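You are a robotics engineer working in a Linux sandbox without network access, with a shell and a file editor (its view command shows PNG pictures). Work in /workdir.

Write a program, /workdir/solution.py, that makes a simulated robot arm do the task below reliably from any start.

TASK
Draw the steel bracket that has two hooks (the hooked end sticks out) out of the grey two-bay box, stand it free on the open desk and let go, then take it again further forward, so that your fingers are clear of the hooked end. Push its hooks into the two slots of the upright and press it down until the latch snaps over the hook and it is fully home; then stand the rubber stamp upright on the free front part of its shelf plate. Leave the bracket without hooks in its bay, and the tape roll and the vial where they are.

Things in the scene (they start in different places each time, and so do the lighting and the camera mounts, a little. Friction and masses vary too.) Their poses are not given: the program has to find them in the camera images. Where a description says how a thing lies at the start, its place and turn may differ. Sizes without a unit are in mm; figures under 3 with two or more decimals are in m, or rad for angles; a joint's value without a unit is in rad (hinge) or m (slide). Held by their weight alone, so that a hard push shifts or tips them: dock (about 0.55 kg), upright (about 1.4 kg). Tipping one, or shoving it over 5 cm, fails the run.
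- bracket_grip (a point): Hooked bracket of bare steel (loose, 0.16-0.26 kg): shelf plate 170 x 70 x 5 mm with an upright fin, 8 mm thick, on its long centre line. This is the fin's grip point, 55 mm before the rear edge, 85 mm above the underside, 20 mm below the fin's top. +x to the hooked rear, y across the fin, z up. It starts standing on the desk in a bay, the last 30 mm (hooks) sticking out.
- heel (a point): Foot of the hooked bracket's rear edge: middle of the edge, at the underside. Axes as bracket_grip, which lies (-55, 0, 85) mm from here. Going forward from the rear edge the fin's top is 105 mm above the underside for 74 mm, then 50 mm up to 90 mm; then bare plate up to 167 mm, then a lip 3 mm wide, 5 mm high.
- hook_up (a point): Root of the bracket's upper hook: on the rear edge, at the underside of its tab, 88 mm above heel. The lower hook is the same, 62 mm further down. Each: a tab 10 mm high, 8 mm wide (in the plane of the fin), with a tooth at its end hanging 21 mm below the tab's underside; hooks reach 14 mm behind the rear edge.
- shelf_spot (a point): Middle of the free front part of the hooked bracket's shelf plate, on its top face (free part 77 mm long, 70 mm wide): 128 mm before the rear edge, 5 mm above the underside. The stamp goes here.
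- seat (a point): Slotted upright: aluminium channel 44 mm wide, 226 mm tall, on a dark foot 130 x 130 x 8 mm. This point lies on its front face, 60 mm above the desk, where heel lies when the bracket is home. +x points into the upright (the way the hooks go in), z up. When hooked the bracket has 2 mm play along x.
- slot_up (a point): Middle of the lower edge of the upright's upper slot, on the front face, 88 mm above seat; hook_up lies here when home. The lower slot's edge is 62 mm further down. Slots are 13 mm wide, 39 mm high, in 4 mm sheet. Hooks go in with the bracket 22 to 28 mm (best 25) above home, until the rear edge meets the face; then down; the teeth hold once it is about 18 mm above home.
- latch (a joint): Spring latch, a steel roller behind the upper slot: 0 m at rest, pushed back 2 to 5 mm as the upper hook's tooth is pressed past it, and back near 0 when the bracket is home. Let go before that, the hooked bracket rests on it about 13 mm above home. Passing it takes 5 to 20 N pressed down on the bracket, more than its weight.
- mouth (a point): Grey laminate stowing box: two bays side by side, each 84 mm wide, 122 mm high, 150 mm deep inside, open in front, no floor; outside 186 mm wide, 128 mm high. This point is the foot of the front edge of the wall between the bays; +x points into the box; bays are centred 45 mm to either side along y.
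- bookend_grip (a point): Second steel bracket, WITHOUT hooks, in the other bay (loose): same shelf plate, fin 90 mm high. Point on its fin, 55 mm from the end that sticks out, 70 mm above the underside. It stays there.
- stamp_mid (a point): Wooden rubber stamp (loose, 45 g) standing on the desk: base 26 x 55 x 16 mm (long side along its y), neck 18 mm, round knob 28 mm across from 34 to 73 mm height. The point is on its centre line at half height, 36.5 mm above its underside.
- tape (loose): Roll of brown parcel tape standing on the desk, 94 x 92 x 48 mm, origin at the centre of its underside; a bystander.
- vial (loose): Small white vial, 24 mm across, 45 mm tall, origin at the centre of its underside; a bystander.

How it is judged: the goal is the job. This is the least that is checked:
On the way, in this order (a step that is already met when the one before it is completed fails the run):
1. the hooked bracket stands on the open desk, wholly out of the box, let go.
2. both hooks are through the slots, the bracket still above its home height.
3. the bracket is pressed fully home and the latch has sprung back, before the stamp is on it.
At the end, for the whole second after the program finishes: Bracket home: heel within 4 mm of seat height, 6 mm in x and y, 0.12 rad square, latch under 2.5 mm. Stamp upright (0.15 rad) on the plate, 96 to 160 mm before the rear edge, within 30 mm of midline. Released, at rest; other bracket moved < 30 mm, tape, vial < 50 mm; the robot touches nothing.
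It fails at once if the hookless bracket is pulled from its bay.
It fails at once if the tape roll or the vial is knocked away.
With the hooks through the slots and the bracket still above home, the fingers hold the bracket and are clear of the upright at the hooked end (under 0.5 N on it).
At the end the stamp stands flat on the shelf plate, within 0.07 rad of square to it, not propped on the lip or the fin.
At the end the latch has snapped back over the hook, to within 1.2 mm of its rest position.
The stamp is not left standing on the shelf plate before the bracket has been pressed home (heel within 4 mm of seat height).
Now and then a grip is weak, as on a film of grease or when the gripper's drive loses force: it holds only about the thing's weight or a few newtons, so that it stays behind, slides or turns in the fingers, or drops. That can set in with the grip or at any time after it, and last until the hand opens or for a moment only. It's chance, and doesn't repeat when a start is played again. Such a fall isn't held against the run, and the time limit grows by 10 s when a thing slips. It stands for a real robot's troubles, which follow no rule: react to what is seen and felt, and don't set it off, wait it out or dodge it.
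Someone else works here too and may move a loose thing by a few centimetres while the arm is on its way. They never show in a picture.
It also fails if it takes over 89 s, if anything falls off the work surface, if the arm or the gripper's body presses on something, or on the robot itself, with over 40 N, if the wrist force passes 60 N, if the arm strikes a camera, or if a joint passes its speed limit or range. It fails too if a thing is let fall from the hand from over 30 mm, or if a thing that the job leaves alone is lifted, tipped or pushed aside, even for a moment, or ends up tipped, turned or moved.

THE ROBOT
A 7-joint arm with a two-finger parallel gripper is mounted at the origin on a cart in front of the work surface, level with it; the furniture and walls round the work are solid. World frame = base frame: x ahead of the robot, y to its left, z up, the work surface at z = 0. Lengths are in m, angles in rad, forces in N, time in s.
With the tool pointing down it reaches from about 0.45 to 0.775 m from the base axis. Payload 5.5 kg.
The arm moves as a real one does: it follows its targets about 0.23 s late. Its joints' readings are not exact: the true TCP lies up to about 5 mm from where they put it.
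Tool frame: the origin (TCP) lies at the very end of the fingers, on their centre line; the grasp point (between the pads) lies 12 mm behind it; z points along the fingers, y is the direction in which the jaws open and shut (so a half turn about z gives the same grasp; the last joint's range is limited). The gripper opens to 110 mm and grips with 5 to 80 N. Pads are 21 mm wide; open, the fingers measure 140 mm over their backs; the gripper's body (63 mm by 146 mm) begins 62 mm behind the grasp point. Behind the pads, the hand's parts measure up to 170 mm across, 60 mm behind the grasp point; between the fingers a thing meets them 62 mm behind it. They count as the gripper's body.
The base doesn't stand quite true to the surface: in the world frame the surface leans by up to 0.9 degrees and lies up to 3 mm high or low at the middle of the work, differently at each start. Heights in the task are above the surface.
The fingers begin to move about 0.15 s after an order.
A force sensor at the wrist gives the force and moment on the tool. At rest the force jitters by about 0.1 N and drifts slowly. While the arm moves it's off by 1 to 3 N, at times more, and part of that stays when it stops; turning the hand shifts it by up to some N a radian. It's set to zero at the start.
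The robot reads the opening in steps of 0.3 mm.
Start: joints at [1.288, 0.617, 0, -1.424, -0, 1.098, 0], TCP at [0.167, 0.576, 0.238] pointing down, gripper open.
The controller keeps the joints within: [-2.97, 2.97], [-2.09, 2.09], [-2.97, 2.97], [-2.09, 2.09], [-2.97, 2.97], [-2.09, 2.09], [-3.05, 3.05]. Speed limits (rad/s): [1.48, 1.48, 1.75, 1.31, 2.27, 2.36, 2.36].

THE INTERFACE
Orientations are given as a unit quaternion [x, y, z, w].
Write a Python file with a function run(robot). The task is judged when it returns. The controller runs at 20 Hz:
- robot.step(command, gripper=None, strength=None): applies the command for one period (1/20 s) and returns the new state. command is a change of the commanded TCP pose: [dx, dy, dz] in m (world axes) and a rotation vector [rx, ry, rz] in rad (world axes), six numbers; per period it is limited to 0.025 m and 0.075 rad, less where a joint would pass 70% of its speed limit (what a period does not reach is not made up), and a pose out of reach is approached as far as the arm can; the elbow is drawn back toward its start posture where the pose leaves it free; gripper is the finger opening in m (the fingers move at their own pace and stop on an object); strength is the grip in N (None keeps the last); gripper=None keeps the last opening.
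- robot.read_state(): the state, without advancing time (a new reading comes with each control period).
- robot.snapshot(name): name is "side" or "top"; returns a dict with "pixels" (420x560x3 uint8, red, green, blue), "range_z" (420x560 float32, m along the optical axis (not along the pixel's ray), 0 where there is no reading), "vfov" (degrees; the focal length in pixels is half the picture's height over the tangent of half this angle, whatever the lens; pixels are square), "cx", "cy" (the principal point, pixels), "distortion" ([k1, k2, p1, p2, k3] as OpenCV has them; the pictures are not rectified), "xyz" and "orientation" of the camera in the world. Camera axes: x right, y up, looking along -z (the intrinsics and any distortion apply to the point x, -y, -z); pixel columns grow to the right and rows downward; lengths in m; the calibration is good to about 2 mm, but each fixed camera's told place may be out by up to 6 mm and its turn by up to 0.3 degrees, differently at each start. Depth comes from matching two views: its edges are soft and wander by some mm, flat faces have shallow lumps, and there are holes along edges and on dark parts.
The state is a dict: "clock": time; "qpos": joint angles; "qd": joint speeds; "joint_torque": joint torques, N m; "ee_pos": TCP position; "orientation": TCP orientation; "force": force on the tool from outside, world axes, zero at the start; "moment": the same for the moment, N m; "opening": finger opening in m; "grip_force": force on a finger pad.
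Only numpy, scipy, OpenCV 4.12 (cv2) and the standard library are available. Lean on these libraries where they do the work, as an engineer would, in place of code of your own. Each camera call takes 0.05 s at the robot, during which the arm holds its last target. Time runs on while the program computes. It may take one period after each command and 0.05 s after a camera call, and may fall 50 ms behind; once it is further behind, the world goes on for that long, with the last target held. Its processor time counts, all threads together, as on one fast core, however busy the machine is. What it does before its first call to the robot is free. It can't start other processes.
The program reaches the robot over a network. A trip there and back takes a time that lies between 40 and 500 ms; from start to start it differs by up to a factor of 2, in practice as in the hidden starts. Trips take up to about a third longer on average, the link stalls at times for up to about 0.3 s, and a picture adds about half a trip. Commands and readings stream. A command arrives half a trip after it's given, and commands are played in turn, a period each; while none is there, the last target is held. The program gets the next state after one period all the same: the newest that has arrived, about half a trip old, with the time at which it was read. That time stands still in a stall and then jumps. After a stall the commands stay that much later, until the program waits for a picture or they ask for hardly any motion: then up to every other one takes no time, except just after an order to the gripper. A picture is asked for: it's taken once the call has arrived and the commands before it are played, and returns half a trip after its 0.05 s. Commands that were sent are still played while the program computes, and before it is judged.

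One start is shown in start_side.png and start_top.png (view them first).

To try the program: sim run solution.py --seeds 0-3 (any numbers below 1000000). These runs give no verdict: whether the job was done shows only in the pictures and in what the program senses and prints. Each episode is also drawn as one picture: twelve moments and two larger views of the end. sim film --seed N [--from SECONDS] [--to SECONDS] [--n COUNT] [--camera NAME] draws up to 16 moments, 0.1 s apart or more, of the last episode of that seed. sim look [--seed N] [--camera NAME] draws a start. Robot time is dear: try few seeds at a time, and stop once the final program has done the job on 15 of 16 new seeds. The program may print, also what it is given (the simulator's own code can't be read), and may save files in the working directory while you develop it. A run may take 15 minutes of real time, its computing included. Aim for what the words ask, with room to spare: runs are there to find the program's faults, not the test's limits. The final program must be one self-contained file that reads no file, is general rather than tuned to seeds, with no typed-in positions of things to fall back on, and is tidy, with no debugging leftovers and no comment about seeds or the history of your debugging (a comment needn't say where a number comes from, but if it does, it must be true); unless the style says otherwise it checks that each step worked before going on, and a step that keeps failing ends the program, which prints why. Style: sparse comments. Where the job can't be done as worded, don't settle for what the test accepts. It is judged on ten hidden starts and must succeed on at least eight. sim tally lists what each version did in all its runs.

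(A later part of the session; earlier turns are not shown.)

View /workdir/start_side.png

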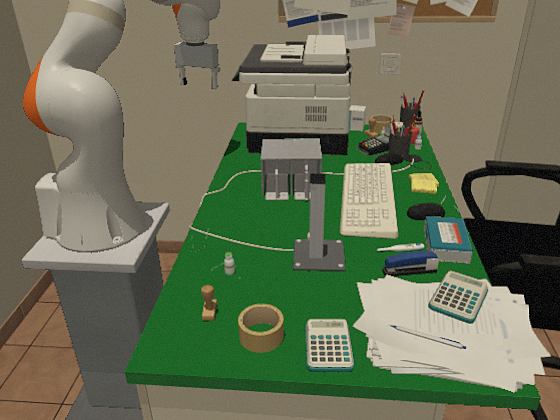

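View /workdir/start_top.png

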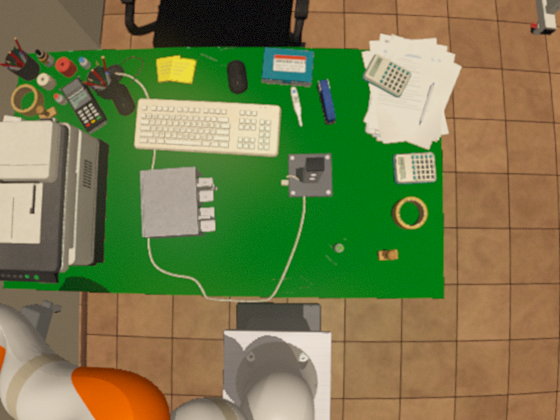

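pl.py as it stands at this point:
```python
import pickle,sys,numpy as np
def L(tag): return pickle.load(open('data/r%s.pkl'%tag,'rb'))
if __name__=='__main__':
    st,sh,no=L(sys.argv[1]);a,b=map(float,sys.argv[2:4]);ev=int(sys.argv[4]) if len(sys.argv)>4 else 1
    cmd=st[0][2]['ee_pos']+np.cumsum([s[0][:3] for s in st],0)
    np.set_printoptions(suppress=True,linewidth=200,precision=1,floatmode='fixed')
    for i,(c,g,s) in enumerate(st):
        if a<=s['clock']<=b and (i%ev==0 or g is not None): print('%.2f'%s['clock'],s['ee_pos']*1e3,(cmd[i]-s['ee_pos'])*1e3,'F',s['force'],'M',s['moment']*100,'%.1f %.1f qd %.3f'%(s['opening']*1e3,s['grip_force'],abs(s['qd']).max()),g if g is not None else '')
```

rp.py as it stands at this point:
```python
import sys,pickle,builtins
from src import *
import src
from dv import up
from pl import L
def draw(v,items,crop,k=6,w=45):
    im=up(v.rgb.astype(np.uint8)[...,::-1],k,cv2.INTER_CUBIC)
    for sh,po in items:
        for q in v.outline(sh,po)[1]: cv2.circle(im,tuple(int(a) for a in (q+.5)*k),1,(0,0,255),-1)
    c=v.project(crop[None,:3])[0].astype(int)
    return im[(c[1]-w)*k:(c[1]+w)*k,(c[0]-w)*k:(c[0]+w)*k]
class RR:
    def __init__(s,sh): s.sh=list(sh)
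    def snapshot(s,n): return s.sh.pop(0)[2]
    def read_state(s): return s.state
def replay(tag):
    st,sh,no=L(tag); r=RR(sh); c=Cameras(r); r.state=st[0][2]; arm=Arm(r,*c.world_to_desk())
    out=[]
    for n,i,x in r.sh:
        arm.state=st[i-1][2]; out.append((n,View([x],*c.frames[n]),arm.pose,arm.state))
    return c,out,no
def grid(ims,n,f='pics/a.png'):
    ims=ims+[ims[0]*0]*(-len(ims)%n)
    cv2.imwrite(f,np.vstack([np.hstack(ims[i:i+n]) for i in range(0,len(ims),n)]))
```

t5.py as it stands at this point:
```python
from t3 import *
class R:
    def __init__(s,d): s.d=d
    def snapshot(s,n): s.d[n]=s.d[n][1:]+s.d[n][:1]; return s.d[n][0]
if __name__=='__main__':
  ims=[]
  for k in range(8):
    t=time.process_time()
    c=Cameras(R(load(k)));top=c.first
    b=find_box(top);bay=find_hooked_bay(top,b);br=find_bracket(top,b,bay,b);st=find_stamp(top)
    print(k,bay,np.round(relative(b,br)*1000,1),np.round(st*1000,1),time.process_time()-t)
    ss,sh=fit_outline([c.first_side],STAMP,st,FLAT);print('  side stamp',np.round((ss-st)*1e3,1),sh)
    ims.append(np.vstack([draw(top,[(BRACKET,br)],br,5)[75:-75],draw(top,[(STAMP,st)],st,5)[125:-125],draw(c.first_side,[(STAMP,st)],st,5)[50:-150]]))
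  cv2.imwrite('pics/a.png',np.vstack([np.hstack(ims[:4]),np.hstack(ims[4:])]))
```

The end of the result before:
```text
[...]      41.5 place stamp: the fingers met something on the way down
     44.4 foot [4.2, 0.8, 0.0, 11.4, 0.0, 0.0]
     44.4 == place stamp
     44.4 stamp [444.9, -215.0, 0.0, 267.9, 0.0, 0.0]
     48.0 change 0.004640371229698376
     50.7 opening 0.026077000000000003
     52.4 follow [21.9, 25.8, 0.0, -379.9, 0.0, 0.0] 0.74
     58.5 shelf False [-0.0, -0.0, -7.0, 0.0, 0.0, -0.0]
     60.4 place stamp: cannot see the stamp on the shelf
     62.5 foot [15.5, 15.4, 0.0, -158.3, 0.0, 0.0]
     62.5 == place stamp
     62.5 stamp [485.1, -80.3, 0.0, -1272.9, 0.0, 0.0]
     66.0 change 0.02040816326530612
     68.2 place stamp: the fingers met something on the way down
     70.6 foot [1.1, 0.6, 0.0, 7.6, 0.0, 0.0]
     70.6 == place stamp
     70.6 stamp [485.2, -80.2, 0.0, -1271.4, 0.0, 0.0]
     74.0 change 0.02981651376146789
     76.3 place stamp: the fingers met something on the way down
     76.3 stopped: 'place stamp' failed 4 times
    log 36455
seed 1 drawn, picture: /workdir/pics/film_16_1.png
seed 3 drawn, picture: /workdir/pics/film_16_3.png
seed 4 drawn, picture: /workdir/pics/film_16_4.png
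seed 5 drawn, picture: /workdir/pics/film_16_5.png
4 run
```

```bash
cd /workdir; python3 pl.py 36767 9 12 2 | cut -c1-120; sim film --seed 3 --from 10 --to 11.75 --n 8; cat > t12.py <<'E'
from rp import *
c,out,no=replay('40511')
print([(n,round(s['clock'],1)) for n,v,p,s in out])
v=out[7][1];seat=shifted(c.foot,*SEAT_ON_FOOT);g=shifted(seat,-.055,0,.025)
p,sh=fit_outline(v,BRACKET,g,IN_JAWS);print(np.round(relative(g,p)*1e3,1),sh)
c5,out5,_=replay('36455')
grid([draw(v,[(BRACKET,p)],shifted(p,-.08,0,.03),9,50),draw([o for o in out5 if o[0]=='top' and o[3]['clock']>44][0][1],[],shifted(c5.foot,-.15),9,50)],2)
E
python3 t12.py
```

View /workdir/pics/a.png

View /workdir/pics/film_16_3.png

```text
9.05 [449.9 194.4  80.4] [ -4.8 -34.2   1.4] F [-0.1  0.7 -1.6] M [ 5.5  6.6 -0.5] 7.9 9.1 qd 0.174 
9.14 [448.8 186.3  80.8] [ -5.1 -36.3   1.4] F [ 0.1 -0.5 -1.2] M [ 3.6  5.9 -0.1] 7.9 9.1 qd 0.191 
9.24 [447.5 176.8  81.2] [ -5.4 -37.9   2.0] F [-0.6 -0.2 -1.0] M [ 3.5  6.1 -0.5] 7.9 9.1 qd 0.200 
9.35 [446.1 166.2  81.6] [ -5.6 -39.0   2.9] F [-0.8 -0.3 -1.1] M [3.2 6.5 0.1] 7.9 9.1 qd 0.206 
9.44 [444.8 156.9  82.0] [ -5.9 -41.6   3.9] F [-1.1 -0.2 -1.1] M [ 4.3  6.2 -0.7] 7.9 9.1 qd 0.210 
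9.54 [443.4 146.3  82.7] [ -6.1 -42.7   4.5] F [-0.1 -0.6 -0.7] M [ 4.5  6.5 -0.8] 7.9 9.1 qd 0.221 
9.64 [441.8 135.0  83.8] [ -6.2 -43.3   4.5] F [-0.7  0.3 -1.2] M [ 4.6  6.8 -1.2] 7.9 9.1 qd 0.237 
9.74 [440.3 123.5  85.0] [ -6.0 -43.7   3.8] F [ 0.1 -0.8 -0.6] M [ 3.9  6.3 -0.2] 7.9 9.1 qd 0.244 
9.84 [438.7 111.8  86.3] [ -5.8 -43.9   2.6] F [-0.5 -0.8 -1.0] M [ 2.5  6.1 -0.6] 7.9 9.1 qd 0.253 
9.94 [437.1 100.0  87.4] [ -5.5 -44.0   1.5] F [-0.6 -1.1 -1.3] M [-10.8   6.2  -0.2] 7.6 70.0 qd 0.274 
10.04 [435.6  88.2  88.1] [ -5.3 -44.1   0.7] F [-0.6  0.4 -2.3] M [-10.0   5.6   0.7] 7.6 70.0 qd 0.288 
10.14 [434.1  76.3  88.5] [ -4.6 -43.2   0.2] F [-1.2 -0.1 -2.0] M [-10.0   4.8   0.5] 7.6 70.0 qd 0.292 
10.24 [432.8  64.4  88.7] [ -1.1 -37.3  -0.1] F [ 0.2 -1.5 -2.0] M [-10.4   4.7   0.2] 7.6 70.0 qd 0.301 
10.34 [431.5  52.6  88.7] [  5.8 -25.2  -0.3] F [-0.8 -1.1 -2.2] M [-12.0   4.3  -0.2] 7.6 70.0 qd 0.303 
10.44 [430.8  41.7  88.7] [ 13.5 -11.9  -0.6] F [-2.1 -1.8 -2.7] M [-16.3   6.5  -0.0] 7.6 70.0 qd 0.331 
10.54 [431.7  34.0  88.6] [19.6 -1.7 -0.8] F [-0.9 -1.5 -1.3] M [-18.6   6.5  -1.9] 7.6 70.0 qd 0.480 
10.64 [435.2  30.5  88.4] [23.4  4.4 -0.9] F [-1.4 -1.5 -2.7] M [-16.4   4.5  -0.7] 7.6 70.0 qd 0.629 
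10.75 [440.9  30.2  88.1] [25.1  7.2 -0.9] F [-0.2 -0.3 -2.9] M [-12.6   2.5  -0.2] 7.6 70.0 qd 0.732 
10.84 [446.7  31.4  87.9] [26.8  8.5 -0.9] F [-0.7 -0.2 -2.7] M [-10.3   2.5  -0.3] 7.6 70.0 qd 0.780 
10.94 [453.5  33.5  87.6] [27.4  9.0 -0.9] F [-0.7 -0.8 -2.1] M [-9.6  2.0 -0.9] 7.6 70.0 qd 0.807 
11.04 [460.7  35.8  87.3] [27.7  9.2 -0.9] F [-0.9 -0.5 -1.1] M [ 1.1  3.2 -1.8] 7.6 70.0 qd 0.821 
11.14 [468.1  38.3  87.0] [27.8  9.3 -0.9] F [-0.2 -0.6 -1.8] M [ 9.7  7.5 -2.7] 7.6 70.0 qd 0.836 
11.24 [475.5  40.8  86.8] [27.9  9.3 -0.9] F [-1.1  0.5 -0.2] M [20.1 14.4 -4.3] 7.6 70.0 qd 0.854 
11.34 [483.0  43.3  86.6] [27.9  9.3 -1.0] F [-3.5 -0.8 14.3] M [12.0 80.7 -0.2] 7.6 70.0 qd 0.866 
11.45 [491.2  46.1  86.6] [27.1  9.1 -1.3] F [-6.7 -0.4 28.3] M [ 23.8 131.9  -2.6] 7.6 70.0 qd 0.880 
11.54 [498.2  48.5  86.6] [27.5  9.2 -1.6] F [-7.8  0.5 39.6] M [ 40.8 178.1  -4.9] 7.6 70.0 qd 0.896 
11.64 [505.9  51.1  86.6] [27.3  9.1 -1.8] F [-8.3 -0.3 50.7] M [ 57.6 228.9  -8.3] 7.6 70.0 qd 0.911 
picture: /workdir/pics/part_1_3.png
   fit 1 3 0.92
   fit 1 1 0.7
[('side', 5.0), ('side', 13.8), ('top', 15.4), ('top', 15.4), ('side', 15.4), ('side', 17.3), ('side', 19.6), ('side', 22.0), ('side', 35.5), ('side', 37.6), ('side', 42.5), ('side', 47.1)]
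[  1.7   0.   -4.6   0.  -27.7   0. ] 0.7277777777777777
   fit 1 3 1.0
   fit 1 1 0.7
```

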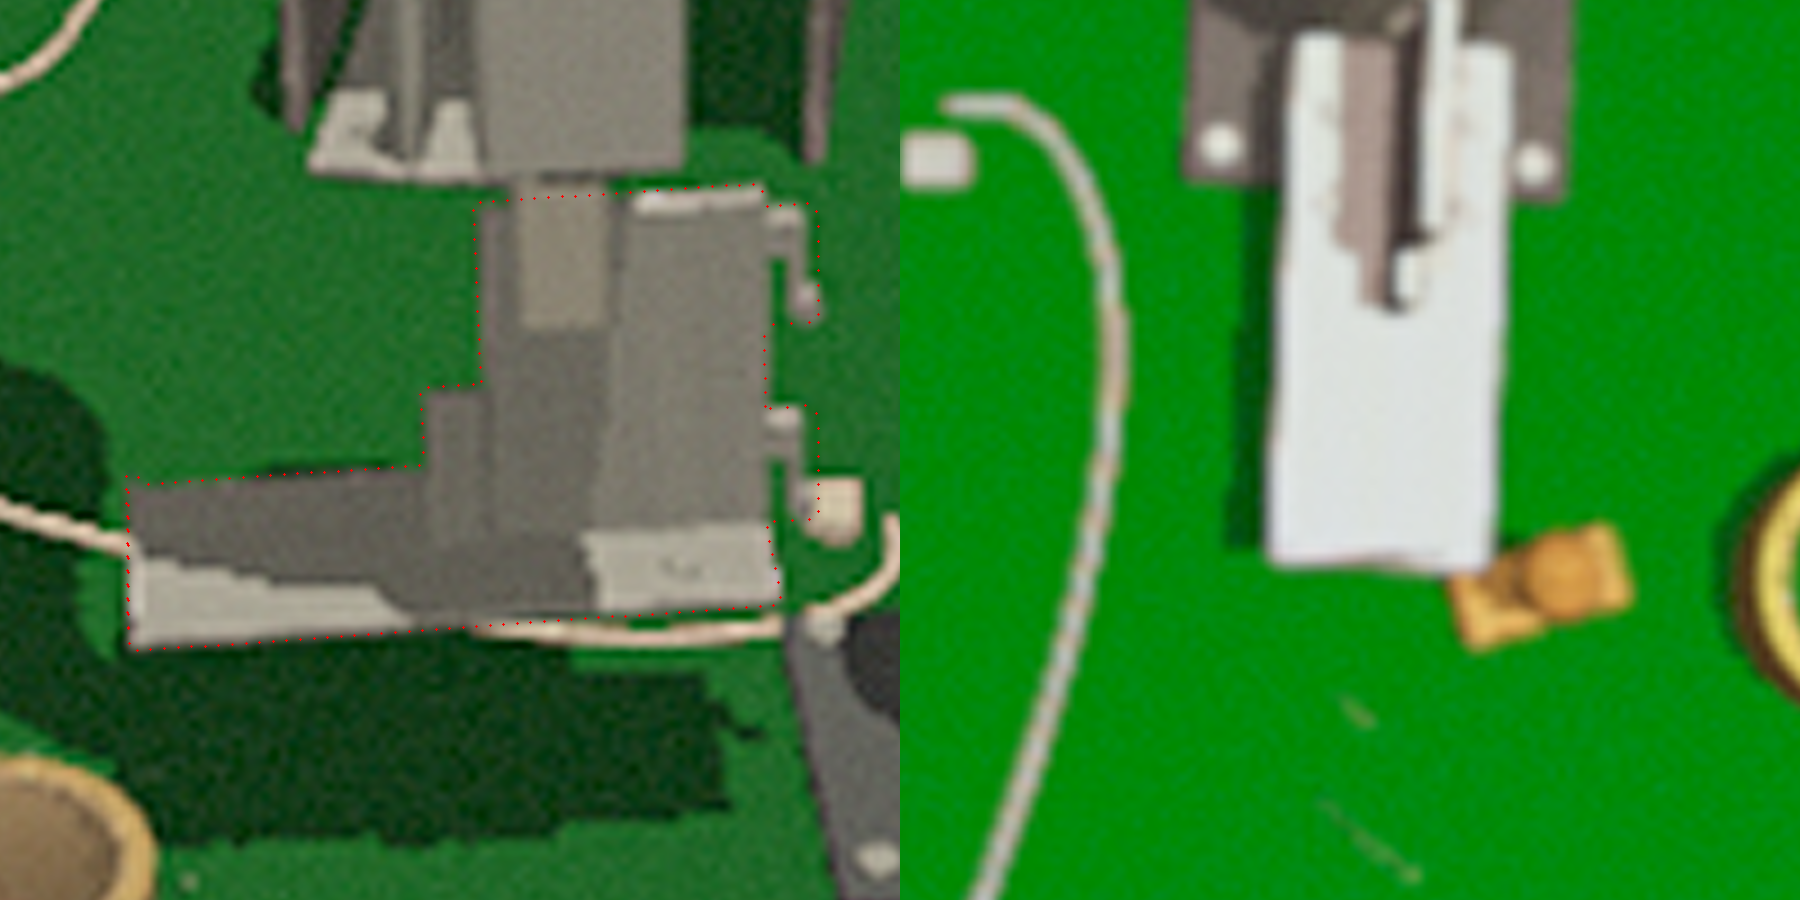

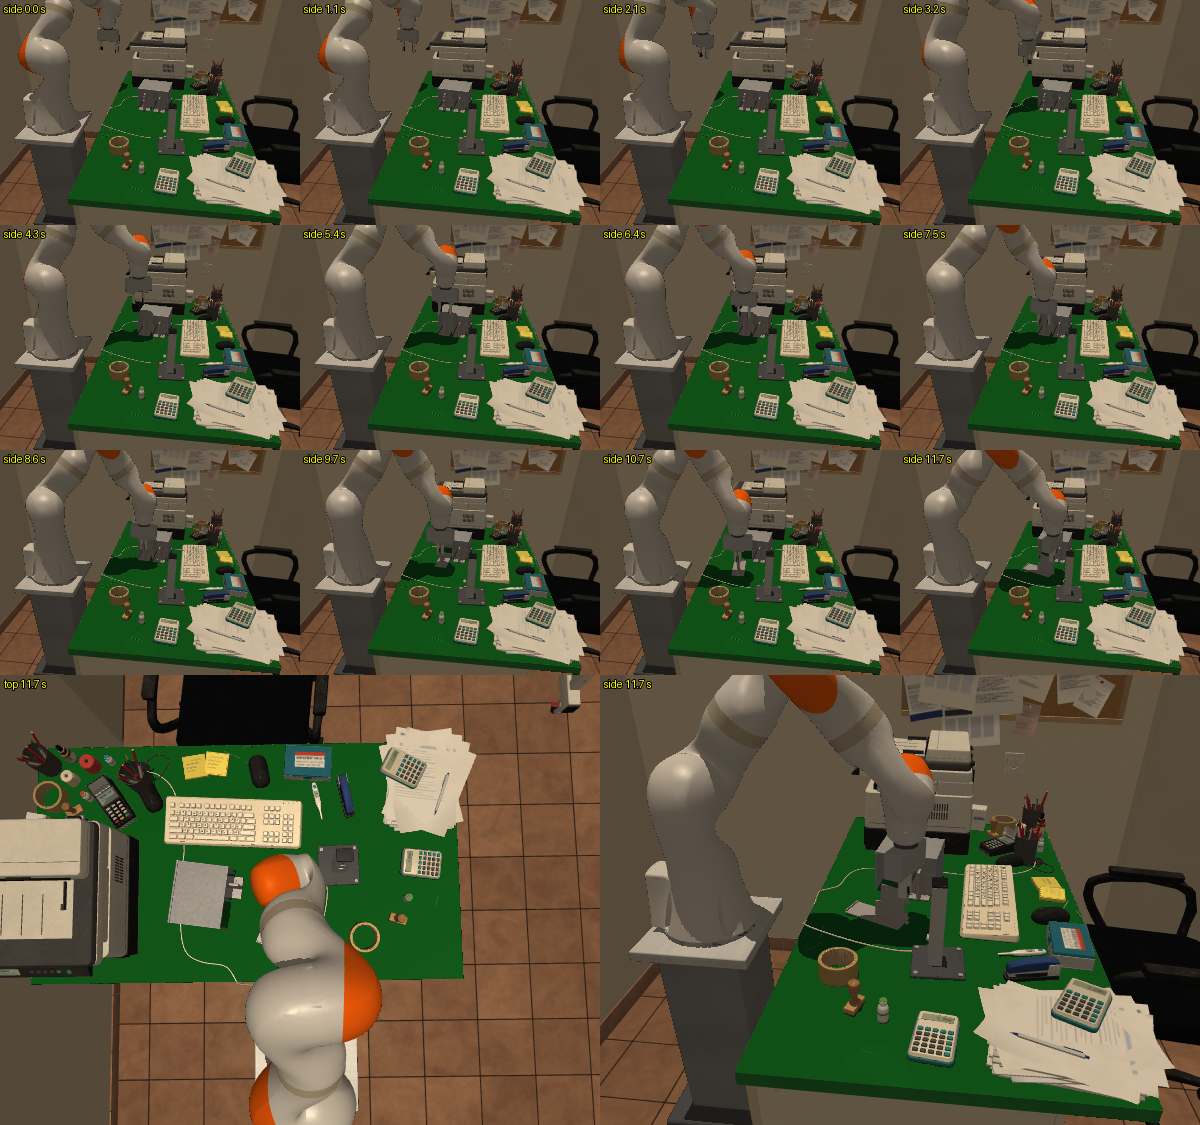

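```bash
cd /workdir; cat > grab2.py <<'E'
import pickle
def run(robot):
    out={'state':robot.read_state()}
    for n in ('top','side'): out[n]=[robot.snapshot(n) for i in range(2)]
    pickle.dump(out,open('/workdir/data/s%d.pkl'%(out['top'][0]['xyz'][0]*1e5),'wb'))
    print('s%d'%(out['top'][0]['xyz'][0]*1e5))
E
sim run grab2.py --seeds 10-33 | grep -v peaks | grep -v printed | paste - - | awk '{print $2,$NF}' | tr '\n' ' '
cat > t13.py <<'E'
from rp import *
import glob
from t5 import R
log=[]
src.print=lambda *a:log.append(a)
np.set_printoptions(suppress=True,precision=0,linewidth=200)
for f in sorted(glob.glob('data/[sg]*.pkl')):
    log.clear()
    try:
        c=Cameras(R(pickle.load(open(f,'rb'))));top=c.first_top;seat=shifted(c.foot,*SEAT_ON_FOOT)
        bay=find_hooked_bay(top,c.box);b=find_bracket(top,c.box,bay,seat);st=find_stamp(top)
        print(f[5:12],[float(l[3]) for l in log if 'fit' in l[0]],[l[1]*1e3 for l in log if 'bays' in l[0]][0],'foot',c.foot[[0,1,3]]*1e3,'box',c.box[[0,1,3]]*1e3,'br',relative(c.box,b)[:2]*1e3,'stamp',relative(seat,st)[:2]*1e3,round(np.hypot(*st[:2]),3))
    except Exception as e: print(f,repr(e),log)
E
python3 t13.py
```

```text
10: s39150 11: s35683 12: s35451 13: s40029 14: s35411 15: s36386 16: s36491 17: s38012 18: s34072 19: s35691 20: s38135 21: s40610 22: s39893 23: s36344 24: s37294 25: s38602 26: s37019 27: s36222 28: s34753 29: s38654 30: s33861 31: s33728 32: s37181 33: s40509 run run g0_948. [0.93, 0.72, 0.55, 0.97] [106. 126.] foot [ 630. -139.   34.] box [ 506.  226. 1436.] br [-28.  45.] stamp [-168. -157.] 0.536
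g1_946. [0.92, 0.7, 0.62, 0.89] [133. 107.] foot [ 651. -110.  177.] box [ 483.  220. 1532.] br [-28. -45.] stamp [-119. -191.] 0.632
g2_945. [0.98, 0.63, 0.54, 0.95] [106. 124.] foot [ 651. -139. -165.] box [ 524.  324. 1394.] br [-28.  45.] stamp [ -42. -266.] 0.667
g3_943. [0.96, 0.76, 0.63, 0.94] [112. 127.] foot [ 616. -128. -196.] box [ 508.  298. 1658.] br [-30.  46.] stamp [-192. -166.] 0.446
g4_979. [1.0, 0.7, 0.59, 0.95] [107. 127.] foot [ 639. -170.  -91.] box [ 436.  287. 1385.] br [-28.  45.] stamp [-164.  -62.] 0.494
g5_976. [1.0, 0.69, 0.6, 0.95] [131. 105.] foot [ 665. -158. -170.] box [ 525.  260. 1435.] br [-28. -45.] stamp [-168. -178.] 0.537
g6_982. [1.0, 0.7, 0.59, 0.88] [108. 133.] foot [ 635. -200.  -48.] box [ 542.  304. 1504.] br [-30.  47.] stamp [ -82. -143.] 0.622
g7_985. [1.0, 0.7, 0.6, 0.95] [131. 106.] foot [ 678. -155. -104.] box [ 452.  259. 1702.] br [-28. -45.] stamp [-270. -127.] 0.448
s33728. [1.0, 0.73, 0.57, 0.88] [132. 109.] foot [ 649. -193.  -13.] box [ 540.  259. 1441.] br [-29. -43.] stamp [-255.  -93.] 0.463
s33861. [1.0, 0.67, 0.57, 0.91] [104. 131.] foot [ 623. -178.   42.] box [ 546.  312. 1417.] br [-29.  46.] stamp [-144. -157.] 0.574
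s34072. [1.0, 0.73, 0.59, 0.87] [129. 103.] foot [ 606. -155. -166.] box [ 480.  319. 1601.] br [-29. -44.] stamp [-190.  -98.] 0.435
s34753. [0.91, 0.7, 0.57, 0.88] [134. 106.] foot [ 635.  -95. -182.] box [ 529.  287. 1753.] br [-29. -45.] stamp [-179. -114.] 0.448
s35411. [0.94, 0.69, 0.56, 0.9] [129. 111.] foot [ 631. -105.  147.] box [ 539.  237. 1661.] br [-28. -45.] stamp [-155. -213.] 0.593
s35451. [0.95, 0.7, 0.54, 0.86] [124. 101.] foot [ 659. -105. -132.] box [ 438.  313. 1414.] br [-28. -45.] stamp [-218. -225.] 0.488
s35683. [0.99, 0.68, 0.58, 0.94] [127. 103.] foot [ 613. -203. -192.] box [ 419.  253. 1422.] br [-28. -45.] stamp [-163. -103.] 0.489
s35691. [0.95, 0.72, 0.58, 0.94] [131.  99.] foot [ 657.  -87. -176.] box [ 490.  329. 1590.] br [-29. -44.] stamp [-166. -310.] 0.549
s36222. [0.96, 0.73, 0.58, 0.95] [132. 104.] foot [ 610. -103.  -66.] box [ 525.  255. 1452.] br [-29. -45.] stamp [-132. -250.] 0.555
s36344. [0.95, 0.72, 0.56, 0.94] [128. 100.] foot [ 620. -139. -157.] box [ 473.  283. 1454.] br [-28. -45.] stamp [-188.  -86.] 0.439
s36386. [0.91, 0.57, 0.58, 0.98] [134. 107.] foot [ 616.  -95. -180.] box [ 469.  198. 1505.] br [-28. -46.] stamp [-162. -159.] 0.458
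s36491. [1.0, 0.72, 0.54, 0.93] [137. 107.] foot [ 642. -207.  -63.] box [ 555.  296. 1710.] br [-29. -45.] stamp [ -75. -139.] 0.632
s37019. [1.0, 0.7, 0.57, 0.94] [129. 101.] foot [ 625. -208.   80.] box [ 477.  290. 1435.] br [-28. -45.] stamp [ -70. -158.] 0.658
s37181. [0.95, 0.73, 0.61, 0.98] [109. 135.] foot [597. -72. -72.] box [ 507.  281. 1640.] br [-30.  47.] stamp [-137. -179.] 0.486
s37294. [0.96, 0.69, 0.53, 0.95] [110. 118.] foot [621. -92.   5.] box [ 470.  252. 1409.] br [-28.  45.] stamp [-178. -127.] 0.473
s38012. [1.0, 0.71, 0.59, 0.97] [133. 104.] foot [ 628. -191.  -52.] box [ 455.  281. 1614.] br [-28. -45.] stamp [-193.  -21.] 0.456
s38135. [0.92, 0.67, 0.56, 0.88] [106. 133.] foot [ 615. -146.    8.] box [ 529.  202. 1768.] br [-29.  46.] stamp [-155. -117.] 0.51
s38602. [0.9, 0.72, 0.59, 0.8] [110. 126.] foot [ 644. -237.  -54.] box [ 439.  256. 1689.] br [-28.  45.] stamp [-181.  -39.] 0.51
s38654. [0.94, 0.71, 0.6, 0.92] [125. 100.] foot [ 618. -136.  -89.] box [ 449.  245. 1529.] br [-28. -45.] stamp [-211. -202.] 0.483
s39150. [1.0, 0.73, 0.56, 0.95] [133. 112.] foot [ 632. -203. -143.] box [ 545.  287. 1703.] br [-29. -45.] stamp [-238.  -52.] 0.424
s39893. [1.0, 0.71, 0.61, 0.92] [129. 101.] foot [ 647. -157.   57.] box [ 450.  268. 1702.] br [-28. -45.] stamp [-202. -219.] 0.581
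s40029. [0.98, 0.72, 0.57, 0.88] [133.  97.] foot [ 662. -133.  -97.] box [ 503.  288. 1369.] br [-28. -45.] stamp [-219. -135.] 0.474
s40509. [1.0, 0.73, 0.58, 0.92] [138. 111.] foot [ 603. -159. -100.] box [ 550.  295. 1583.] br [-30. -44.] stamp [-157.  -64.] 0.464
s40610. [0.92, 0.72, 0.58, 0.93] [107. 125.] foot [ 638.  -77. -164.] box [ 531.  272. 1413.] br [-29.  45.] stamp [-142. -272.] 0.534
```

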